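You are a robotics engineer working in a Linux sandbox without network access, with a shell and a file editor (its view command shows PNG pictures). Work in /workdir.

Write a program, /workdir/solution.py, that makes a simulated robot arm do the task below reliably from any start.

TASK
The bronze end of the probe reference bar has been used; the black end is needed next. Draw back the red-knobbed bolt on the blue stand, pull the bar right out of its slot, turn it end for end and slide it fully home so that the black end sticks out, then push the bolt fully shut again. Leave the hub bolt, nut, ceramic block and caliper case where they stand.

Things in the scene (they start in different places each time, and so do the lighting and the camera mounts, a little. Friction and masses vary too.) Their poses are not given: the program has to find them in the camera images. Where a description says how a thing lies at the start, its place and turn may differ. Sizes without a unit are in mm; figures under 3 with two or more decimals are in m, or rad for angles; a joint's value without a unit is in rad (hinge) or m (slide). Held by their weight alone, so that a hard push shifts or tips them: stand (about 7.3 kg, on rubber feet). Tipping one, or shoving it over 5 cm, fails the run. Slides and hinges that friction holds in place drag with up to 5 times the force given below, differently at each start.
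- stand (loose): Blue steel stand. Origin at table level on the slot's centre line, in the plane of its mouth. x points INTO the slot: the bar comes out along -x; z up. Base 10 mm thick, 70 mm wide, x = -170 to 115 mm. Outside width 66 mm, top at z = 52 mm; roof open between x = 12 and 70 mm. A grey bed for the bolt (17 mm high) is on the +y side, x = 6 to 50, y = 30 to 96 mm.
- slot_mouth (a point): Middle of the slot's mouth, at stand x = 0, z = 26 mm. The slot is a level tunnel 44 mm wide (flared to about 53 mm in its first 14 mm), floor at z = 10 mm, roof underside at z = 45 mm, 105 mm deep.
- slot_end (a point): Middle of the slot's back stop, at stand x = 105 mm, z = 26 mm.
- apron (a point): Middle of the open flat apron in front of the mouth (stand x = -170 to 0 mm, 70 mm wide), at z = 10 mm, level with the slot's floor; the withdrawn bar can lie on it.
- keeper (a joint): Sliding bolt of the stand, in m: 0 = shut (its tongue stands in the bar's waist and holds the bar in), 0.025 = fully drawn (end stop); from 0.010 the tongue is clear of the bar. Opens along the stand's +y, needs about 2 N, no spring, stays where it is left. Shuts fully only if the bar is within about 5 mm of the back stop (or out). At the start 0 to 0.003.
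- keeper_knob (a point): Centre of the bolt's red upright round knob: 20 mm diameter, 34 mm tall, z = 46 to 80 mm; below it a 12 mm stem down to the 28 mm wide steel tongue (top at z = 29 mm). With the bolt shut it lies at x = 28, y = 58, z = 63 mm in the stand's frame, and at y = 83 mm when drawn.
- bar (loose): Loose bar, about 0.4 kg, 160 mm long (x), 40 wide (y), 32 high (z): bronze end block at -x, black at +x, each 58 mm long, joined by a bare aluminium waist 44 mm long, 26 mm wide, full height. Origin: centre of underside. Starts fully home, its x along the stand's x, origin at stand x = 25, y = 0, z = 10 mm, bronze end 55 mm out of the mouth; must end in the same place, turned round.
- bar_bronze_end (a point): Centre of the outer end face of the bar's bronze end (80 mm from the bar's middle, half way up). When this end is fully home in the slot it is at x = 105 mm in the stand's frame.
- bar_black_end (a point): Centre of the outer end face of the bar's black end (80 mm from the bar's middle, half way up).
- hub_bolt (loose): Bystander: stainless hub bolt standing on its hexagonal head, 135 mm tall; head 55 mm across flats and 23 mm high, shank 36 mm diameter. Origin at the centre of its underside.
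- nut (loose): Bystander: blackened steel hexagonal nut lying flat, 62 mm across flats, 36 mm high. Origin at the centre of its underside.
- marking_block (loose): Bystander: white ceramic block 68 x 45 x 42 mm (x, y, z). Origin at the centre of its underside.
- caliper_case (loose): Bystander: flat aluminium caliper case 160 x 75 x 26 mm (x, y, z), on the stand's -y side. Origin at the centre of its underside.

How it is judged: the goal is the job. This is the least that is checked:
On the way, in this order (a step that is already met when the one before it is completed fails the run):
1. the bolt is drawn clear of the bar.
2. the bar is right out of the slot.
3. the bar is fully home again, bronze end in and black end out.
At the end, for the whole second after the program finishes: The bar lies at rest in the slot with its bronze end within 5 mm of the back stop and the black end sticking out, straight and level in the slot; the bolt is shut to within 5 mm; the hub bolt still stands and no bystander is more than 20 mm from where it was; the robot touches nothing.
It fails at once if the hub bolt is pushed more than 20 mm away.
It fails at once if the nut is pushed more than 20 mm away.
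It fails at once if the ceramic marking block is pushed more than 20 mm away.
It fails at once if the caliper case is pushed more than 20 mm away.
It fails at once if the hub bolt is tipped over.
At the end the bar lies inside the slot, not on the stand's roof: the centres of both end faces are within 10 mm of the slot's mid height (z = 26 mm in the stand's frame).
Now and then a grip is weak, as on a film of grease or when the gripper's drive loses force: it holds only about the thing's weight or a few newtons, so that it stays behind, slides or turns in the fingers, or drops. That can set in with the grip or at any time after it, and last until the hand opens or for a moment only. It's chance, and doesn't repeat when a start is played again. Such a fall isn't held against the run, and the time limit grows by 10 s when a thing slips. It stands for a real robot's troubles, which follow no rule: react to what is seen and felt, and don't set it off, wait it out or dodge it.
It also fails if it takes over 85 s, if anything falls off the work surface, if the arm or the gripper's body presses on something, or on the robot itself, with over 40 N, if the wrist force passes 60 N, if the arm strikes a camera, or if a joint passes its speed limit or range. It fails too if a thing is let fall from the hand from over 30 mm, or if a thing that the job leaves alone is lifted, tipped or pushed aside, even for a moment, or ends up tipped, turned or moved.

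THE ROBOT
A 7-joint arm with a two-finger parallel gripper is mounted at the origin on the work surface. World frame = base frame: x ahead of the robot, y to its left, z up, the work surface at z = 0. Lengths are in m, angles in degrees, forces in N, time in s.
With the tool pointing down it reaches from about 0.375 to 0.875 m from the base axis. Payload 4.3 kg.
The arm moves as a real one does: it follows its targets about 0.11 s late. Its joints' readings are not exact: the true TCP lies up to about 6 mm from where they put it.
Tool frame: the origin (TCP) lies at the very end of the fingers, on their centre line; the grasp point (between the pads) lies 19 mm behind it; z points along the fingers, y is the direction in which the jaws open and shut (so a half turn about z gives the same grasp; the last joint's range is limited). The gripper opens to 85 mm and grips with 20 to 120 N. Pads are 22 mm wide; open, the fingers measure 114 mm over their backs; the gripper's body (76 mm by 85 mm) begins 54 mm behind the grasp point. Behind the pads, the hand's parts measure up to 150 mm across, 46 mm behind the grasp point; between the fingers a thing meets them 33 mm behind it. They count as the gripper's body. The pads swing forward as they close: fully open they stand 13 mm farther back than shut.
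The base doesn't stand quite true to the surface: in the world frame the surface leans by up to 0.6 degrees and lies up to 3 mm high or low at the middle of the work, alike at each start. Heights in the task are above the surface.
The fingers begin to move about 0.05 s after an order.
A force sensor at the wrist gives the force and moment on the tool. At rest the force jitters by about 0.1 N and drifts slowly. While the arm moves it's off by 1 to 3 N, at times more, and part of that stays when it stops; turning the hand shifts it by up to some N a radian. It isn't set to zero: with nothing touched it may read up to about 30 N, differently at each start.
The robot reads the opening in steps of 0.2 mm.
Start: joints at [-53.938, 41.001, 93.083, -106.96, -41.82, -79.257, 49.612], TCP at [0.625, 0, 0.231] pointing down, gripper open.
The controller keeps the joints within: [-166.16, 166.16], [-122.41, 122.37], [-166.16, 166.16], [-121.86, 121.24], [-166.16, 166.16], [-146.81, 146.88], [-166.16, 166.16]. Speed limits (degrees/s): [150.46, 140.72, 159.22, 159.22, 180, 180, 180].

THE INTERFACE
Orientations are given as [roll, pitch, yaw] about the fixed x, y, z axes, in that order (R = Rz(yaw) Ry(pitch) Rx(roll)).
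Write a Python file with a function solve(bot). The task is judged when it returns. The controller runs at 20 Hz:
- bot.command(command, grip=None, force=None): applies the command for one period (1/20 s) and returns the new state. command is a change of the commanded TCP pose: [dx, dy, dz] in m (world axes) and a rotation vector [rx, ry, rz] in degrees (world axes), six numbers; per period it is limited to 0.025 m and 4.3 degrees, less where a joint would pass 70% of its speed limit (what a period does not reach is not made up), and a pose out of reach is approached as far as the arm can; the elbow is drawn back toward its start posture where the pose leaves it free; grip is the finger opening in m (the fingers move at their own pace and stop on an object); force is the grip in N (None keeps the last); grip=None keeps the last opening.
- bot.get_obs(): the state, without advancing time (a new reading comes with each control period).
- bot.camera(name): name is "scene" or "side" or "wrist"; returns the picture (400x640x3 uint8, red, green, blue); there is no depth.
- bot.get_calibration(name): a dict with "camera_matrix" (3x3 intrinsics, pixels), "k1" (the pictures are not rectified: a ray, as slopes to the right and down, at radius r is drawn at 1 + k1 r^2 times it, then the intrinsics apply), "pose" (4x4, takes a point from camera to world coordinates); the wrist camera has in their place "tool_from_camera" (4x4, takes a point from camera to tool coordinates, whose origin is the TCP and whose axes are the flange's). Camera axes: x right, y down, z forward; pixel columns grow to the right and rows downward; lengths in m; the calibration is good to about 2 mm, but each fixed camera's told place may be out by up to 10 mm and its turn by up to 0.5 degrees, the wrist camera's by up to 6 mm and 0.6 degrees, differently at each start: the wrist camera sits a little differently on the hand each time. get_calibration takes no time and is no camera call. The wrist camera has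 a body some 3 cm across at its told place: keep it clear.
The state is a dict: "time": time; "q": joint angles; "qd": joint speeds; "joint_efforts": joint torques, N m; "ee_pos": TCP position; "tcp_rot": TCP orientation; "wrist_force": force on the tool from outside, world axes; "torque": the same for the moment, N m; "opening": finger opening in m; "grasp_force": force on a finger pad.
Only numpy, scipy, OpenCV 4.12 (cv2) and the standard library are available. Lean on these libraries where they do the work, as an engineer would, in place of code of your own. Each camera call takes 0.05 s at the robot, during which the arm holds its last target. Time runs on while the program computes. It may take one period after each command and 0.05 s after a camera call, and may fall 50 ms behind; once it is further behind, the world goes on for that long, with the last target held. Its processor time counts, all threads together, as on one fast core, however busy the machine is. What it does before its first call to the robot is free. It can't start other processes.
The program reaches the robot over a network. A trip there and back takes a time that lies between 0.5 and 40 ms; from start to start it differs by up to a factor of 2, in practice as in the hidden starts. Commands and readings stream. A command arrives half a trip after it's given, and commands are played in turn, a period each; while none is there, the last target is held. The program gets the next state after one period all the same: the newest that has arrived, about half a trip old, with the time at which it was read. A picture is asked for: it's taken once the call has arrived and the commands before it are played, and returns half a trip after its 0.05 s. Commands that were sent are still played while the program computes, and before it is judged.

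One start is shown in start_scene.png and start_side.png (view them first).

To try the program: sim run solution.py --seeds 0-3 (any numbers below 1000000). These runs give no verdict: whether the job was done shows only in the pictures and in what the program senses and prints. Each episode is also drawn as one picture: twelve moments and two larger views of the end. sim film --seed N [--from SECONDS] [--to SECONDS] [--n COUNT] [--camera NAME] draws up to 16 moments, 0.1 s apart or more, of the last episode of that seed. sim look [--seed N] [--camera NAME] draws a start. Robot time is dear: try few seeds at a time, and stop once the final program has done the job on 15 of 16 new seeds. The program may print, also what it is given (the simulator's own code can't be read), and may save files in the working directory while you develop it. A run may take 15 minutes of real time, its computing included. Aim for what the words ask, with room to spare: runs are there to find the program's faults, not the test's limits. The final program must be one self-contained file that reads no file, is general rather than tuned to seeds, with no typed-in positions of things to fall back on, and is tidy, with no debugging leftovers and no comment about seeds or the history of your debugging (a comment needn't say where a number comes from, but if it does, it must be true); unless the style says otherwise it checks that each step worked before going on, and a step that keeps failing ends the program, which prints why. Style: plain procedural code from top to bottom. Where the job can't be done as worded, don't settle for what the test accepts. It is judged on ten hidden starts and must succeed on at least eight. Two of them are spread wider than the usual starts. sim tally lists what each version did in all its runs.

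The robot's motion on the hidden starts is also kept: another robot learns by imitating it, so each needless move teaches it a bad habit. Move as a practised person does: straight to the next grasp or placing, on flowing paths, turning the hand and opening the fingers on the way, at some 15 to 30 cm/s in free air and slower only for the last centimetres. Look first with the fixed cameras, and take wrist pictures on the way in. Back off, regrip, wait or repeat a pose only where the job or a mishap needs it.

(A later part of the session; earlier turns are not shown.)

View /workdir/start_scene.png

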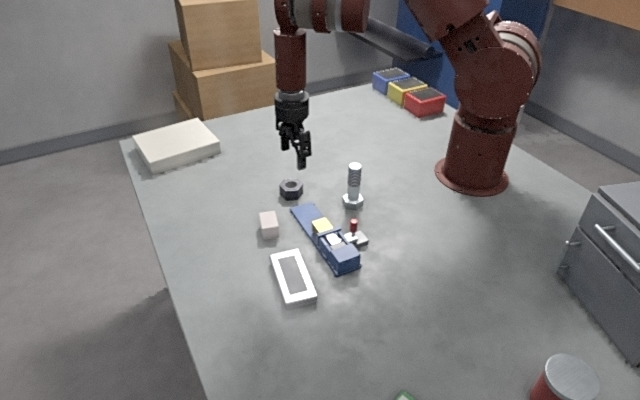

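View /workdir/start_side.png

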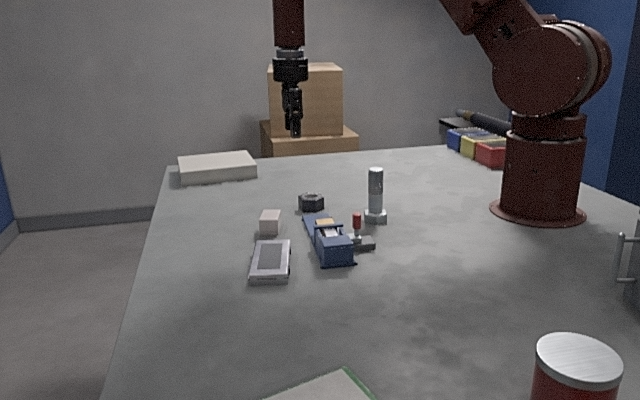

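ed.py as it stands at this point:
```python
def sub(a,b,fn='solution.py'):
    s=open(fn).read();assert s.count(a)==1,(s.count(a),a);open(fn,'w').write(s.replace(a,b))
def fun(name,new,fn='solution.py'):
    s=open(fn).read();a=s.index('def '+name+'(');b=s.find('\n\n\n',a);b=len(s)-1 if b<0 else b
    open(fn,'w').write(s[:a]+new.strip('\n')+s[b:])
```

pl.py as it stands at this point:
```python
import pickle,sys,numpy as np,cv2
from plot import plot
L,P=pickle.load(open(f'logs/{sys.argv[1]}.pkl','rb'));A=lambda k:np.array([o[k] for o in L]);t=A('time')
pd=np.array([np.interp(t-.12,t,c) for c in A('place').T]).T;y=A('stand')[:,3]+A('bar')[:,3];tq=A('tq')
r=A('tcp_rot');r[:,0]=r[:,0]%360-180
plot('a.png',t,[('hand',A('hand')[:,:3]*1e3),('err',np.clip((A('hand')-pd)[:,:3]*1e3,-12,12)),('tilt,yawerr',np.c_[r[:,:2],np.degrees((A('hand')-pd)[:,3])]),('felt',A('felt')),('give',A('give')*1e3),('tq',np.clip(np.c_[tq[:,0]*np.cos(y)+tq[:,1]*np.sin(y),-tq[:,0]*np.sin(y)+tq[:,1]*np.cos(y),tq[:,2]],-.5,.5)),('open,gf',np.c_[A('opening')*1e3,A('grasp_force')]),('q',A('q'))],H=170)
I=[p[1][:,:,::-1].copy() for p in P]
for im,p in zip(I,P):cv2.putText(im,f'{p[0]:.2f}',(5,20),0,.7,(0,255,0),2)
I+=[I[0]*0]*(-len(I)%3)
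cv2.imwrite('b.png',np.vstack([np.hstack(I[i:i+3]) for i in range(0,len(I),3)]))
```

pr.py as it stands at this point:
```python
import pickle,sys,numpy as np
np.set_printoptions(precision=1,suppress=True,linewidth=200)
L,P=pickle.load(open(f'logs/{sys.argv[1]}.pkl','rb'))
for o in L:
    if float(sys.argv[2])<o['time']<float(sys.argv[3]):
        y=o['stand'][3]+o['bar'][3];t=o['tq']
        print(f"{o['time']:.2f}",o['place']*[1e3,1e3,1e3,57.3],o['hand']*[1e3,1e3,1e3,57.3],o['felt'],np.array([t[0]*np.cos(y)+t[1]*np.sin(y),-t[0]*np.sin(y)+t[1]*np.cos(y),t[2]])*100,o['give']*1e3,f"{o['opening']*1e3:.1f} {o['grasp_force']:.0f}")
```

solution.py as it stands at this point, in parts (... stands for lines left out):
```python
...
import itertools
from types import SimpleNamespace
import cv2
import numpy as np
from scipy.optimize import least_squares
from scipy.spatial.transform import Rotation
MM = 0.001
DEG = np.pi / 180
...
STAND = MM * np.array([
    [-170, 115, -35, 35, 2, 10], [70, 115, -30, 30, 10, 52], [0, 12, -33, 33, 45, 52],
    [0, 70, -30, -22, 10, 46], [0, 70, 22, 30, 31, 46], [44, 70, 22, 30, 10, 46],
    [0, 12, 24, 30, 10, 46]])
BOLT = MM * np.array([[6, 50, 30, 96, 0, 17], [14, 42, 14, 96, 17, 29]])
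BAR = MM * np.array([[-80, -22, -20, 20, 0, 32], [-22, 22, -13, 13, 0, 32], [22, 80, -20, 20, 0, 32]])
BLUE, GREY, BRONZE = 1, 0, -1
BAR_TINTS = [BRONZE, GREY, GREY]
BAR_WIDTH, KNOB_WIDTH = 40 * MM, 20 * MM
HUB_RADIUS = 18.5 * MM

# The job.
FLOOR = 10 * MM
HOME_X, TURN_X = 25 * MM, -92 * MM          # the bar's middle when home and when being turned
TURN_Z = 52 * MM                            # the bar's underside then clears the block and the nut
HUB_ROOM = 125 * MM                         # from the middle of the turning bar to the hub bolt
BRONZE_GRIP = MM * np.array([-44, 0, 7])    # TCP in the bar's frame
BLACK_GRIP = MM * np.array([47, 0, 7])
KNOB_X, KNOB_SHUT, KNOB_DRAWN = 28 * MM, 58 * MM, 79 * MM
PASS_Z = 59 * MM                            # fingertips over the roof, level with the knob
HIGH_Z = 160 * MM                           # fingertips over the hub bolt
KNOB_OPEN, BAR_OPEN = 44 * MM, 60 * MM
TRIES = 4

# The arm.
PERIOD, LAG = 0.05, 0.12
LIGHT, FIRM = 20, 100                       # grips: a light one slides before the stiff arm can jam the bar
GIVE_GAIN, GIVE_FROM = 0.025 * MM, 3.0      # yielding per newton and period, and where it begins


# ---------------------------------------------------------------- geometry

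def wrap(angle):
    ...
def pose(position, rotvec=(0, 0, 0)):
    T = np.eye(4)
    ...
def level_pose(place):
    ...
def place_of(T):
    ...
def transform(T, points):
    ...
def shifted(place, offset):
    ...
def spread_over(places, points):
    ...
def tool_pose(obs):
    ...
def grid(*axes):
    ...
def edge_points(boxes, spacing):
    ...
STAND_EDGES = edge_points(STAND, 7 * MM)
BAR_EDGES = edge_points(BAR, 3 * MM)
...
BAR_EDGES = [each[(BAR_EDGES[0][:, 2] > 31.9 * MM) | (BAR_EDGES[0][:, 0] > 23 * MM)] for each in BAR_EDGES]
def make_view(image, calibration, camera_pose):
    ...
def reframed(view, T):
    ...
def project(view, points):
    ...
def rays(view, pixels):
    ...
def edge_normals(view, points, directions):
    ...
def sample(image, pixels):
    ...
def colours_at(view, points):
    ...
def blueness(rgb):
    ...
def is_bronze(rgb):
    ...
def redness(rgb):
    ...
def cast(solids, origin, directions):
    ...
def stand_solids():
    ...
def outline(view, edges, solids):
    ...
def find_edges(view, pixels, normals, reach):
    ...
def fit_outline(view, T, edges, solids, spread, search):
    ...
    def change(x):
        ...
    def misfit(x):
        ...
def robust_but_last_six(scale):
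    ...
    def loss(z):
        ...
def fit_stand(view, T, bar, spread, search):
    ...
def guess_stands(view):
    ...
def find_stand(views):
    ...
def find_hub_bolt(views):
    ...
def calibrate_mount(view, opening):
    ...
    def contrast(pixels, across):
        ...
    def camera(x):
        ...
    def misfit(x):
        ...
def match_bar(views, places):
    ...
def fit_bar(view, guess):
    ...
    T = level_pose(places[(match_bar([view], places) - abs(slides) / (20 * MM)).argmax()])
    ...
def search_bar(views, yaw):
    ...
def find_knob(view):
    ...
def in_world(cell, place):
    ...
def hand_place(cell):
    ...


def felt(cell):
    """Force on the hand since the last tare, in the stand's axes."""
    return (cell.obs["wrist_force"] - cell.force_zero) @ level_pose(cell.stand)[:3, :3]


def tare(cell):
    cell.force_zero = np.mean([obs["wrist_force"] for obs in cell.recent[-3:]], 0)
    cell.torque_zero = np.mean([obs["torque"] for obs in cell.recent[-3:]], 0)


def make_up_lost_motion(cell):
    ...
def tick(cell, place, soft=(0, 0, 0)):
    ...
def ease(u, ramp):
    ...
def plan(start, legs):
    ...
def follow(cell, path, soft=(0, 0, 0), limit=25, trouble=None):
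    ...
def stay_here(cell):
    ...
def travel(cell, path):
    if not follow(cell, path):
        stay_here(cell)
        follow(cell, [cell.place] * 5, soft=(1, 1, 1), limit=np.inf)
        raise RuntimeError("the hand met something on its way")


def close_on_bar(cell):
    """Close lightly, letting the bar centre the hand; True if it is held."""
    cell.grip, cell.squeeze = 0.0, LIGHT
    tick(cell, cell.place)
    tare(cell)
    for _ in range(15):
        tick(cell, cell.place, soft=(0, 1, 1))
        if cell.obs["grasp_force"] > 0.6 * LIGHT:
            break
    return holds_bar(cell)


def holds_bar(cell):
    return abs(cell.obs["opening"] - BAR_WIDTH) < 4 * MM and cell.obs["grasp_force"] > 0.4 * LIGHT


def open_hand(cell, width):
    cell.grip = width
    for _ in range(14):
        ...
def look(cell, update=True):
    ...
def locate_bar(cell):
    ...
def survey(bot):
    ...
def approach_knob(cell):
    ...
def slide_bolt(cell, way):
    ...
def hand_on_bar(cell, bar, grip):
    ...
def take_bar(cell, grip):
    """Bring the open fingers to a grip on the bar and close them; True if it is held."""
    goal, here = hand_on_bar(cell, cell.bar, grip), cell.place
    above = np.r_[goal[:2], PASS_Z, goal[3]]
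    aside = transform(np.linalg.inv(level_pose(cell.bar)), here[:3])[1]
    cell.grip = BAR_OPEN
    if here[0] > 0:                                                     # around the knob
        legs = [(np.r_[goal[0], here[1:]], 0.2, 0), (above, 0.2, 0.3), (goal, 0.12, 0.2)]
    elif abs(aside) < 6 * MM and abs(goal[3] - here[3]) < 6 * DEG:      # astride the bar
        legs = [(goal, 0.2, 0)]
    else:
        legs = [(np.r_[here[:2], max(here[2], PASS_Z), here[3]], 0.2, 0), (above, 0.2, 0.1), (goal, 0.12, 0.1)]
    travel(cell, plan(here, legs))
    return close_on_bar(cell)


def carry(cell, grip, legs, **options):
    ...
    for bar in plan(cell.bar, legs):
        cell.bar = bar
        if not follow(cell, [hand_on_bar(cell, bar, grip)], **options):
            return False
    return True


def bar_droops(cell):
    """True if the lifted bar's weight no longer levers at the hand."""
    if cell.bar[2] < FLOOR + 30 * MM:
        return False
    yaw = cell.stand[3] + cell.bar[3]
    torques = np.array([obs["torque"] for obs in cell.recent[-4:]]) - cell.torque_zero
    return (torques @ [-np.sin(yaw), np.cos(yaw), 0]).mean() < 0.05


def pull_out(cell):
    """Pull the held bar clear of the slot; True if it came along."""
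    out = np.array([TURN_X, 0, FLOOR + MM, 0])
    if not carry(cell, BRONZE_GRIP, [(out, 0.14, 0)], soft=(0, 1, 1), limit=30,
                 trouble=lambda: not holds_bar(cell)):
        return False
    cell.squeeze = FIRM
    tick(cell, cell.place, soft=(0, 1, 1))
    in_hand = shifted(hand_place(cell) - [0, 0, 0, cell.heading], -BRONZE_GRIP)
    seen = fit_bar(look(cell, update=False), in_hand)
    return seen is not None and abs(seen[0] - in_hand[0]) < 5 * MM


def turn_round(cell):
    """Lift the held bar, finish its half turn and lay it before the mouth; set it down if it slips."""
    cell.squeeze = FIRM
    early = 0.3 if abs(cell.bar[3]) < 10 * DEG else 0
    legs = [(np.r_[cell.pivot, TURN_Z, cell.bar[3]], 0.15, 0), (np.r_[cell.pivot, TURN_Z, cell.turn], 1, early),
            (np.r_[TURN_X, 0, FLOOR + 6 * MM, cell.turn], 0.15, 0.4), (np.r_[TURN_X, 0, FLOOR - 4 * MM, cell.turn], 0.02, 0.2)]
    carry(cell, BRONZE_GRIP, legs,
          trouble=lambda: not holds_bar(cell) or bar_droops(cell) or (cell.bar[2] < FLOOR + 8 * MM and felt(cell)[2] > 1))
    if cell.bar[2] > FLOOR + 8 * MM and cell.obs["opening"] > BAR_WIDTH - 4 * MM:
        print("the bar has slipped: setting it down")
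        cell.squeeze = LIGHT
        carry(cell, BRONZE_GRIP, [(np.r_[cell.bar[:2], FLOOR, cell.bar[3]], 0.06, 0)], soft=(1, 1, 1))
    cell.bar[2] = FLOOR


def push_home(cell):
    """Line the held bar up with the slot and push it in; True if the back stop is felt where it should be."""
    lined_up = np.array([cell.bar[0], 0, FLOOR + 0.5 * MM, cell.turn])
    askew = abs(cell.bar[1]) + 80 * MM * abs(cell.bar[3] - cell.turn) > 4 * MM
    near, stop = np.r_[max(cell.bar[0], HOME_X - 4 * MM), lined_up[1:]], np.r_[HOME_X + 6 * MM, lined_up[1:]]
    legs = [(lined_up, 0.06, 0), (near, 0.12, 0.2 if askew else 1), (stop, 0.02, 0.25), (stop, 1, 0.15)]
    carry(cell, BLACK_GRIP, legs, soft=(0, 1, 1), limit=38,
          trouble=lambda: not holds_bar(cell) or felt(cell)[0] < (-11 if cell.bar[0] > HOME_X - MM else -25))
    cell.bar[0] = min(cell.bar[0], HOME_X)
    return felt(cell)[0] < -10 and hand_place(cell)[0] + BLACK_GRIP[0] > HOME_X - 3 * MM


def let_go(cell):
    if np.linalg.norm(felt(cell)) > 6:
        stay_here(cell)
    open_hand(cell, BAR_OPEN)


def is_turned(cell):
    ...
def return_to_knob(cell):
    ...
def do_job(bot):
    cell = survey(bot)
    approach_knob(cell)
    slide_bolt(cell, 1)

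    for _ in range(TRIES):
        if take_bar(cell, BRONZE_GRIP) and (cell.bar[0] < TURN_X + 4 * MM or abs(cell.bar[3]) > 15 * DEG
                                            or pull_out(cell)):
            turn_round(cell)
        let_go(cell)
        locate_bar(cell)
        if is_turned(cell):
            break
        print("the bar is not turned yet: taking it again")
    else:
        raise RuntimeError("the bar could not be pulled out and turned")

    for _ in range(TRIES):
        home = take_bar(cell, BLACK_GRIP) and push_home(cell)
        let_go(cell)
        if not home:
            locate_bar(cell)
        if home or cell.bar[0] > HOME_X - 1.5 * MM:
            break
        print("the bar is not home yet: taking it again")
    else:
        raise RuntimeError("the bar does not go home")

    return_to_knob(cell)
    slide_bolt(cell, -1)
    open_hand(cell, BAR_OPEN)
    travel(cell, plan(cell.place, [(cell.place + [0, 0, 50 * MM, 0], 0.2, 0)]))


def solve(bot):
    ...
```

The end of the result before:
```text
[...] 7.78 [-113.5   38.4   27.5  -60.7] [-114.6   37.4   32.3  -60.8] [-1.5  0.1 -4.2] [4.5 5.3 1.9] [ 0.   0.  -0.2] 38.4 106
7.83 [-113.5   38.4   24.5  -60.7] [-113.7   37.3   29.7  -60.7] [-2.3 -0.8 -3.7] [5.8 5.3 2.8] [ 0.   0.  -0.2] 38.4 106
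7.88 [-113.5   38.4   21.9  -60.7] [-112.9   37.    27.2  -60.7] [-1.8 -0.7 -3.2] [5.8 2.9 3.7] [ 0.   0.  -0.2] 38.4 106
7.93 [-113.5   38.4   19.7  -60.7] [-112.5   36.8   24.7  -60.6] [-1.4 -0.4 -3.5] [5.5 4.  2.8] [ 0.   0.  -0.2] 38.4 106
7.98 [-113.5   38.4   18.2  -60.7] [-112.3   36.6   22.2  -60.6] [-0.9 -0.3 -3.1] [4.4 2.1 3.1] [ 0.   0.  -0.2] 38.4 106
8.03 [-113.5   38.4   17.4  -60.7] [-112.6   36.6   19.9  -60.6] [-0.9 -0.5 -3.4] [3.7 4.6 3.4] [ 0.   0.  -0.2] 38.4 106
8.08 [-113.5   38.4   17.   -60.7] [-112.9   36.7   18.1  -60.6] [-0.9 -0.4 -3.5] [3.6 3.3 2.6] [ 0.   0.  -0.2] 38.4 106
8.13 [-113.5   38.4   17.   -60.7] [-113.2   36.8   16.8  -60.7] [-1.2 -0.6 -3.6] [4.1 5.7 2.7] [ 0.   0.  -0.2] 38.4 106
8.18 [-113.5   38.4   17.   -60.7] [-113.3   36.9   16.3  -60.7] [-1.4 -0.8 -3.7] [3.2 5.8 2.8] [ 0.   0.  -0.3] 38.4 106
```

```bash
cd /workdir; python3 - <<'E'
from ed import *
sub("LIGHT, FIRM = 20, 100   ","LIGHT, FIRM = 20, 70    ")
sub("HUB_RADIUS = 18.5 * MM","BAR_WEIGHT = 3.9\nHUB_RADIUS = 18.5 * MM")
fun('close_on_bar','''
def close_on_bar(cell):
    """Close lightly, letting the bar centre the hand, and note how it is held; True if it is."""
    cell.grip, cell.squeeze = 0.0, LIGHT
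    for _ in range(16):
        tick(cell, cell.place, soft=(1, 1, 1))
        if cell.obs["opening"] > BAR_OPEN - 7 * MM:
            tare(cell)
        if cell.obs["grasp_force"] > 0.8 * LIGHT:
            break
    cell.hold = transform(np.linalg.inv(level_pose(cell.bar)), hand_place(cell)[:3]) * [1, 0, 1]
    cell.light_opening, cell.give[[0, 2]] = cell.obs["opening"], 0
    return holds_bar(cell)
''')
sub('''    cell.force_zero = np.mean([obs["wrist_force"] for obs in cell.recent[-3:]], 0)
    cell.torque_zero = np.mean([obs["torque"] for obs in cell.recent[-3:]], 0)''','''    cell.force_zero = recent_mean(cell, "wrist_force")
    cell.torque_zero = recent_mean(cell, "torque")''')
sub("def tare(cell):",'''def recent_mean(cell, reading):
    return np.mean([obs[reading] for obs in cell.recent[-3:]], 0)


def tare(cell):''')
sub("> 0.4 * LIGHT","> 0.25 * LIGHT")
fun('carry','''
def height_of_bar(cell):
    return hand_place(cell)[2] - cell.hold[2] - FLOOR


def carry(cell, legs, **options):
    """Move the held bar along legs of its own places, gripping firmly only while it is aloft.

    The gripper doesn't let up when told a smaller force, only when told a wider opening.
    """
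    for bar in plan(cell.bar, legs):
        if min(bar[2] - FLOOR, height_of_bar(cell)) > 7 * MM:
            cell.grip, cell.squeeze = 0.0, FIRM
        elif cell.squeeze == FIRM:
            cell.grip, cell.squeeze = cell.light_opening, LIGHT
        cell.bar = bar
        if not follow(cell, [hand_on_bar(cell, bar, cell.hold)], **options):
            return False
    return True
''')
fun('bar_droops','''
def bar_droops(cell):
    """True if the lifted bar has turned in the fingers.

    Its weight then stops levering at the hand; as the torque reading drifts, a picture decides.
    """
    if height_of_bar(cell) < 20 * MM:
        return False
    yaw = cell.stand[3] + cell.bar[3]
    lever = (recent_mean(cell, "torque") - cell.torque_zero) @ [-np.sin(yaw), np.cos(yaw), 0]
    cell.lever += 0.05 * (lever - cell.lever)
    if lever > cell.lever - 0.09:
        return False
    cell.lever = lever
    bronze = is_bronze(look(cell, update=False).image[::2, ::2])
    return (bronze ^ cell.bronze).sum() > 0.13 * cell.bronze.sum()
''')
fun('pull_out','''
def pull_out(cell):
    """Pull the held bar clear of the slot, if it isn't yet; True if it is clear and still well held."""
    if cell.bar[0] > TURN_X + 5 * MM and abs(cell.bar[3]) < 15 * DEG:
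        out = np.array([TURN_X, 0, FLOOR + MM, 0])
        if not carry(cell, [(out, 0.14, 0)], soft=(0, 1, 1), limit=40, trouble=lambda: not holds_bar(cell)):
            return False
    view = look(cell, update=False)
    cell.bronze = is_bronze(view.image[::2, ::2])
    in_hand = shifted(hand_place(cell) - [0, 0, 0, cell.heading], -cell.hold)
    seen = fit_bar(view, in_hand)
    return seen is not None and np.linalg.norm((seen - in_hand)[:2]) < 6 * MM
''')
fun('turn_round','''
def turn_round(cell):
    """Lift the held bar, finish its half turn and lay it before the mouth; set it down if it slips."""
    def landed():
        return height_of_bar(cell) < 10 * MM and felt(cell)[2] > 0

    cell.lever = BAR_WEIGHT * abs(cell.hold[0])
    early = 0.3 if abs(cell.bar[3]) < 10 * DEG else 0
    legs = [(np.r_[cell.pivot, TURN_Z, cell.bar[3]], 0.15, 0), (np.r_[cell.pivot, TURN_Z, cell.turn], 1, early),
            (np.r_[TURN_X, 0, FLOOR + 6 * MM, cell.turn], 0.15, 0.4),
            (np.r_[TURN_X, 0, FLOOR - 2 * MM, cell.turn], 0.02, 0.2)]
    carry(cell, legs, limit=35, trouble=lambda: not holds_bar(cell) or bar_droops(cell) or is_turned(cell) and landed())
    if height_of_bar(cell) > 10 * MM and cell.obs["opening"] > BAR_WIDTH - 4 * MM:
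        print("the bar has slipped: setting it down")
        legs = [(np.r_[cell.bar[:2], FLOOR + 6 * MM, cell.bar[3]], 0.06, 0), (np.r_[cell.bar[:2], FLOOR, cell.bar[3]], 0.02, 0.2)]
        carry(cell, legs, soft=(1, 1, 1), limit=30)
    cell.bar[2] = FLOOR
''')
sub("carry(cell, BLACK_GRIP, legs,","carry(cell, legs,")
sub("hand_place(cell)[0] + BLACK_GRIP[0] >","hand_place(cell)[0] + cell.hold[0] >")
sub('''        if take_bar(cell, BRONZE_GRIP) and (cell.bar[0] < TURN_X + 4 * MM or abs(cell.bar[3]) > 15 * DEG
                                            or pull_out(cell)):''','''        if take_bar(cell, BRONZE_GRIP) and pull_out(cell):''')
sub("    if np.linalg.norm(felt(cell)) > 6:","    if np.linalg.norm(felt(cell)) > 8:")
s=open('wrap.txt').read().replace("_solve=solve",'''_bd=bar_droops
def bar_droops(cell):
    n=len(_P);r=_bd(cell)
    if len(_P)>n:print(f"{cell.obs['time']:.2f} droop picture",r,round((is_bronze(_P[-1][1][::2,::2].astype('f'))^cell.bronze).sum()/cell.bronze.sum(),3))
    return r
_solve=solve''');open('wrap.txt','w').write(s)
E
cat solution.py wrap.txt > dev.py; sim run dev.py --seeds 1-2; python3 pl.py 4
```

View /workdir/a.png

```text
seed 1: ran (19.49 s, 0.12 s of it while the program computed)
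  peaks (forces smoothed over 0.04 s; joint_speed as a share of its limit): {'wrist_N': 28.42, 'joint_speed': 0.76}
  printed:
    stand [502.6 260.   -0.  120.6] pivot [-92.   1.] turn -180 yaw0 121
    1.97 fit_stand (0.87, 87, array([493.9, 266.7,  -0.8, 122.2])) hand [ -5.8  54.  165.7 -14.4] F [ 6.6 -3.1  0.3] open 44.0 0N
    3.63 fit_stand (0.71, 65, array([496.6, 266.2,  -0.6, 122.1])) hand [28.2 89.2 59.1 -0.4] F [-1.  -1.5 -0.1] open 44.0 1N
    3.63 find_knob 79.8 hand [30.  91.3 58.9 -0.3] F [-1.  -1.5 -0.1] open 44.0 1N
    3.63 slide_bolt None hand [30.  91.3 58.9 -0.3] F [-1.  -1.5 -0.1] open 44.0 1N
    5.38 close_on_bar True hand [-17.7  -0.4  16.   -0.1] F [-0.3  0.4 -4. ] open 39.7 25N
    6.64 fit_bar [-94.5   1.3  10.8   0. ] hand [-135.8    0.2   16.2   -0.1] F [-0.7  0.6 -4.1] open 39.7 25N
    6.64 pull_out True hand [-135.8    0.2   16.2   -0.1] F [-0.7  0.6 -4.1] open 39.7 25N
    10.04 turn_round None hand [ -49.2   -1.9   15.3 -179.6] F [-3.7  5.2  0. ] open 39.7 15N
    10.30 fit_stand (0.42, 21, array([495.1, 265.3,  -0.6, 121.9])) hand [ -49.2   -0.7   12.6 -179.6] F [-4.2  5.   0.3] open 59.9 0N
    10.30 fit_bar [ -90.1   -4.4   11.2 -179.1] hand [ -49.2   -2.8   12.6 -179.4] F [-4.2  5.   0.3] open 59.9 0N
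    11.35 close_on_bar True hand [-136.7  -10.1   17.  -178.8] F [-6.9 -2.  33.6] open 40.2 20N
    12.75 push_home False hand [ -25.8   -0.5   19.3 -179.6] F [-26.    3.2  -6.8] open 39.7 21N
    13.02 fit_stand (0.65, 39, array([495.1, 265.2,  -0.7, 121.9])) hand [ -26.8   -0.2   19.3 -179.5] F [ 0.2 -0.2  0.2] open 59.9 0N
    13.02 fit_bar [  21.7    0.6   10.1 -179.4] hand [ -26.8   -0.2   19.3 -179.5] F [ 0.2 -0.2  0.2] open 59.9 0N
    the bar is not home yet: taking it again
    13.57 close_on_bar True hand [ -26.4   -0.3   16.  -179.4] F [ 2.7  2.  11.6] open 39.7 20N
    14.07 push_home True hand [ -25.3   -0.3   16.  -179.9] F [-29.3   1.5   9.3] open 39.7 20N
    15.82 return_to_knob None hand [  28.8   79.4   59.2 -179.7] F [ 0.4  0.3 -0.4] open 44.0 0N
    17.53 fit_stand (0.71, 55, array([496.7, 265.3,  -1.1, 121.9])) hand [  28.5   44.9   59.2 -179.9] F [0.7 8.1 7.1] open 44.0 4N
    17.53 find_knob 59.3 hand [  29.2   46.3   59.7 -179.9] F [0.7 8.1 7.1] open 44.0 4N
    17.53 slide_bolt None hand [  29.2   46.3   59.7 -179.9] F [0.7 8.1 7.1] open 44.0 4N
    done: the bar is home with its black end out and the bolt is shut
    log 5
seed 2: ran (17.77 s, 0.13 s of it while the program computed)
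  peaks (forces smoothed over 0.04 s; joint_speed as a share of its limit): {'wrist_N': 31.9, 'joint_speed': 0.65}
  printed:
    stand [652.1  63.4  -0.   62. ] pivot [-92.   0.] turn -180 yaw0 62
    1.28 fit_stand (0.72, 84, array([647.2,  55.9,   0.4,  63.5])) hand [ 15.3  47.7 169.   -9.8] F [-0.1 -0.3 -0.1] open 44.0 0N
    2.84 fit_stand (0.65, 60, array([647.7,  53.7,  -0.1,  63.1])) hand [24.9 90.9 60.   0. ] F [-0.4 -0.2  0.3] open 44.0 0N
    2.84 find_knob 80.8 hand [26.  92.4 60.5  0.5] F [-0.4 -0.2  0.3] open 44.0 0N
    2.84 slide_bolt None hand [26.  92.4 60.5  0.5] F [-0.4 -0.2  0.3] open 44.0 0N
    4.59 close_on_bar True hand [-17.9   0.5  16.1   0. ] F [-19.5   0.4  -3.4] open 39.7 24N
    5.86 fit_bar [-94.2  -1.4  11.7   0.1] hand [-137.1   -1.8   17.4   -0.2] F [ 0.4  0.2 -3.6] open 39.7 24N
    5.86 pull_out True hand [-137.1   -1.8   17.4   -0.2] F [ 0.4  0.2 -3.6] open 39.7 24N
    7.07 droop picture False 0.047
    9.37 turn_round None hand [ -49.8   -2.8   15.3 -179.9] F [-0.6  3.1 35.5] open 39.7 21N
    9.63 fit_stand (0.44, 24, array([646.4,  54.4,  -0.1,  62.9])) hand [ -49.6   -4.1   15.3 -179.8] F [-2.2  0.8  0.5] open 59.9 0N
    9.63 fit_bar [ -92.2   -4.9   11.1 -179.2] hand [ -49.6   -5.7   15.3 -179.6] F [-2.2  0.8  0.5] open 59.9 0N
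    10.68 close_on_bar True hand [-139.4   -6.7   16.9 -179.1] F [ 0.5  0.  -2.5] open 39.7 20N
    12.18 push_home False hand [ -25.7    0.1   17.4 -179.9] F [-17.2  -0.   -2. ] open 39.7 21N
    12.44 fit_stand (0.58, 36, array([646.3,  54.1,  -0.3,  62.9])) hand [ -24.4   -0.4   17.6 -179.9] F [ 0.5 -0.3  0.1] open 59.9 0N
    12.44 fit_bar [  25.6    0.5   10.4 -179.6] hand [ -24.2   -0.3   17.9 -179.9] F [ 0.5 -0.3  0.1] open 59.9 0N
    13.99 return_to_knob None hand [  31.3   81.2   56.1 -179.9] F [ 0.1  1.  -0.5] open 44.0 0N
    15.76 fit_stand (0.69, 56, array([646.8,  52.7,  -0.9,  62.9])) hand [  25.9   45.1   58.4 -180.3] F [-2.3 10.3  3.5] open 44.0 5N
    15.76 find_knob 59.0 hand [  26.9   46.1   59.  -180.3] F [-2.3 10.3  3.5] open 44.0 5N
    15.76 slide_bolt None hand [  26.9   46.1   59.  -180.3] F [-2.3 10.3  3.5] open 44.0 5N
    done: the bar is home with its black end out and the bolt is shut
    log 4
seed 1 drawn, picture: /workdir/pics/film_16_1.png
seed 2 drawn, picture: /workdir/pics/film_16_2.png
2 run
```

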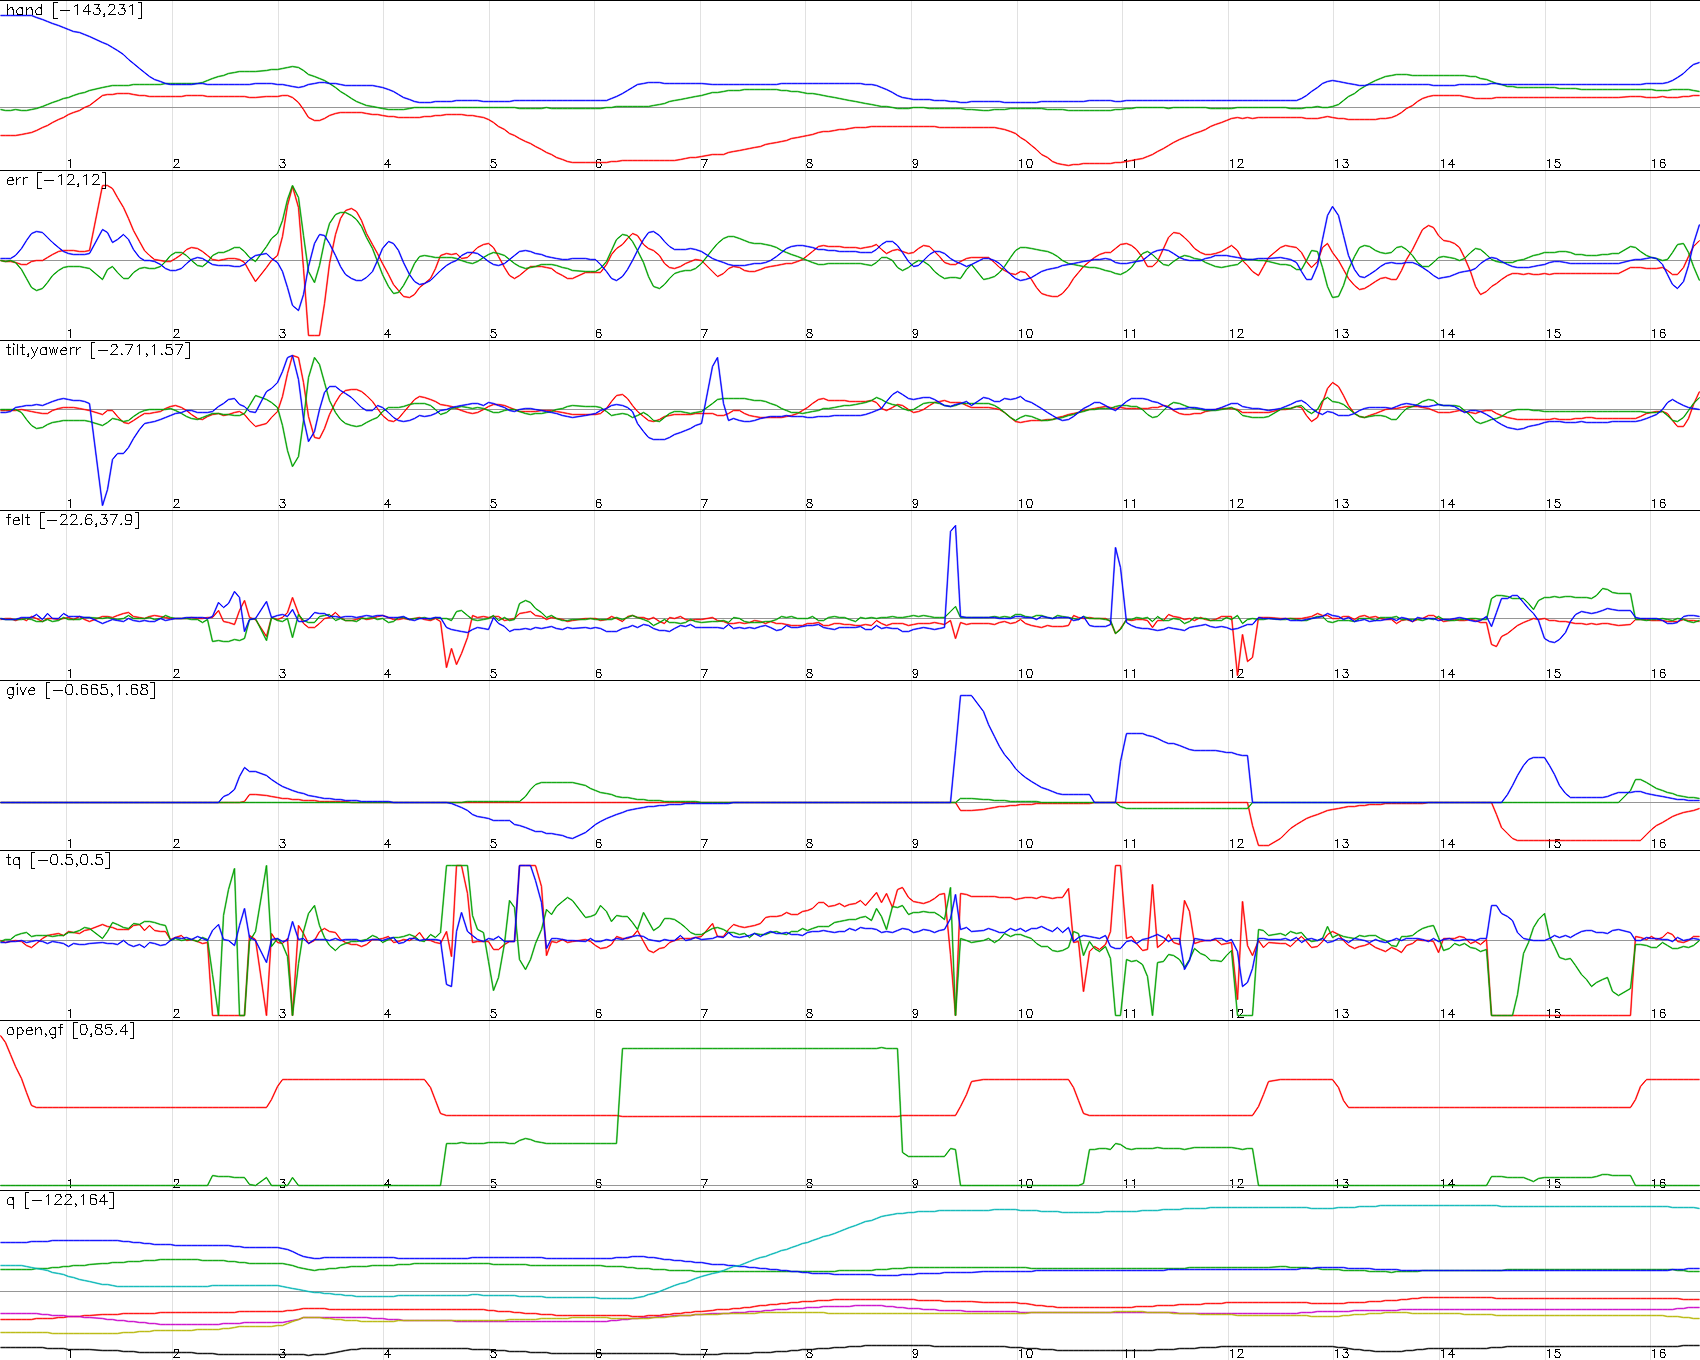

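```bash
cd /workdir; cat > ov.py <<'E'
from solution import *
import pickle,sys
ims=[]
for a in sys.argv[1:]:
    k,i,*b=a.split(':');L,P=pickle.load(open(f'logs/{k}.pkl','rb'));t,im,K,k1,T,bar=P[int(i)]
    v=SimpleNamespace(image=im.astype('f'),K=K,k1=k1,T=T)
    if b:bar=np.array([float(b[0])*MM,float(b[1])*MM,FLOOR,float(b[2])*DEG])
    Z=cv2.resize((255*(im[:,:,::-1]/255.)**.7).astype(np.uint8),None,fx=2,fy=2);S=stand_solids()+[(level_pose(bar),BAR,BAR_TINTS)]
    for Q,c in((edge_points(STAND,.002)[0],(0,255,0)),(transform(level_pose(bar),edge_points(BAR,.002)[0]),(0,0,255))):
        Q=Q[cast(S,T[:3,3],Q-T[:3,3])[1]>.998]
        for u in project(v,Q):cv2.circle(Z,tuple(np.int32(u*2+1)),1,c,-1)
    cv2.putText(Z,f'{k} {t:.2f}',(330,30),0,1,(0,255,255),2);ims.append(Z[:,320:960])
ims+=[ims[0]*0]*(-len(ims)%3)
cv2.imwrite('b.png',np.vstack([np.hstack(ims[i:i+3]) for i in range(0,len(ims),3)]))
E
python3 ov.py 4:2:-94.2:-1.4:0 4:4:-92.2:-4.9:-179.2 4:5:25:0:180 4:6:25:0:180 5:4:25:0:180 1:4:25:0:180; python3 pr.py 4 11.7 12.3
```

View /workdir/b.png

```text
11.73 [ -46.4   -0.    17.4 -180. ] [ -59.5    0.    17.3 -180. ] [ 0.7  0.4 -2.6] [-1.2 -8.8  0.4] [ 0.  -0.1  0.8] 39.7 21
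11.78 [ -40.6   -0.    17.4 -180. ] [ -53.9   -0.4   17.5 -180. ] [-0.2  0.1 -2.3] [ -0.2 -10.4  -0.1] [ 0.  -0.1  0.8] 39.7 21
11.83 [ -35.3   -0.    17.4 -180. ] [ -47.9   -0.8   17.8 -180. ] [-0.6 -0.6 -3.2] [ -0.4 -14.   -0.4] [ 0.  -0.1  0.8] 39.7 21
11.88 [ -31.2   -0.    17.4 -180. ] [ -41.8   -1.    18.  -180. ] [-0.2 -0.6 -3.6] [  0.1 -13.7   1. ] [ 0.  -0.1  0.8] 39.7 21
11.93 [ -28.2   -0.    17.4 -180. ] [ -36.1   -1.1   18.1 -179.9] [ 0.8 -0.5 -3.1] [ -2.9 -14.7   1. ] [ 0.  -0.1  0.8] 39.7 21
11.98 [ -26.4   -0.    17.4 -180. ] [ -31.    -1.1   18.2 -179.9] [ 1.1  0.4 -3.3] [ -2.3 -10.5  -1. ] [ 0.  -0.1  0.8] 39.7 21
12.03 [ -25.3   -0.    17.4 -180. ] [ -27.2   -0.9   18.  -179.8] [ 1.1 -0.  -4.1] [-1.8 -7.   0.3] [ 0.  -0.1  0.8] 39.7 21
12.08 [ -24.4   -0.    17.4 -180. ] [ -25.7   -0.7   17.8 -179.8] [-22.6   1.6  -3.9] [ -39.4 -424.9   -7.4] [ 0.  -0.1  0.8] 39.7 21
12.13 [ -23.5   -0.    17.4 -180. ] [ -25.8   -0.    17.6 -179.9] [-6.1 -1.7 -2.9] [  25.8 -108.2  -30.8] [ 0.  -0.1  0.7] 39.7 20
12.18 [ -22.6   -0.    17.4 -180. ] [ -25.7    0.1   17.4 -179.9] [-17.2  -0.   -2. ] [  -3.4 -303.4  -28.3] [ 0.  -0.1  0.7] 39.7 21
12.23 [ -25.7    0.1   17.4 -179.9] [ -25.7    0.1   17.5 -180. ] [-15.4   0.3  -2. ] [ -10.2 -267.6  -19.1] [-0.4  0.   0. ] 39.7 21
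12.28 [ -25.7    0.1   17.4 -179.9] [ -25.4   -0.1   17.6 -180. ] [ 0.7 -0.3  0.6] [-0.4  6.8  1.2] [-0.7  0.   0. ] 44.5 0
```

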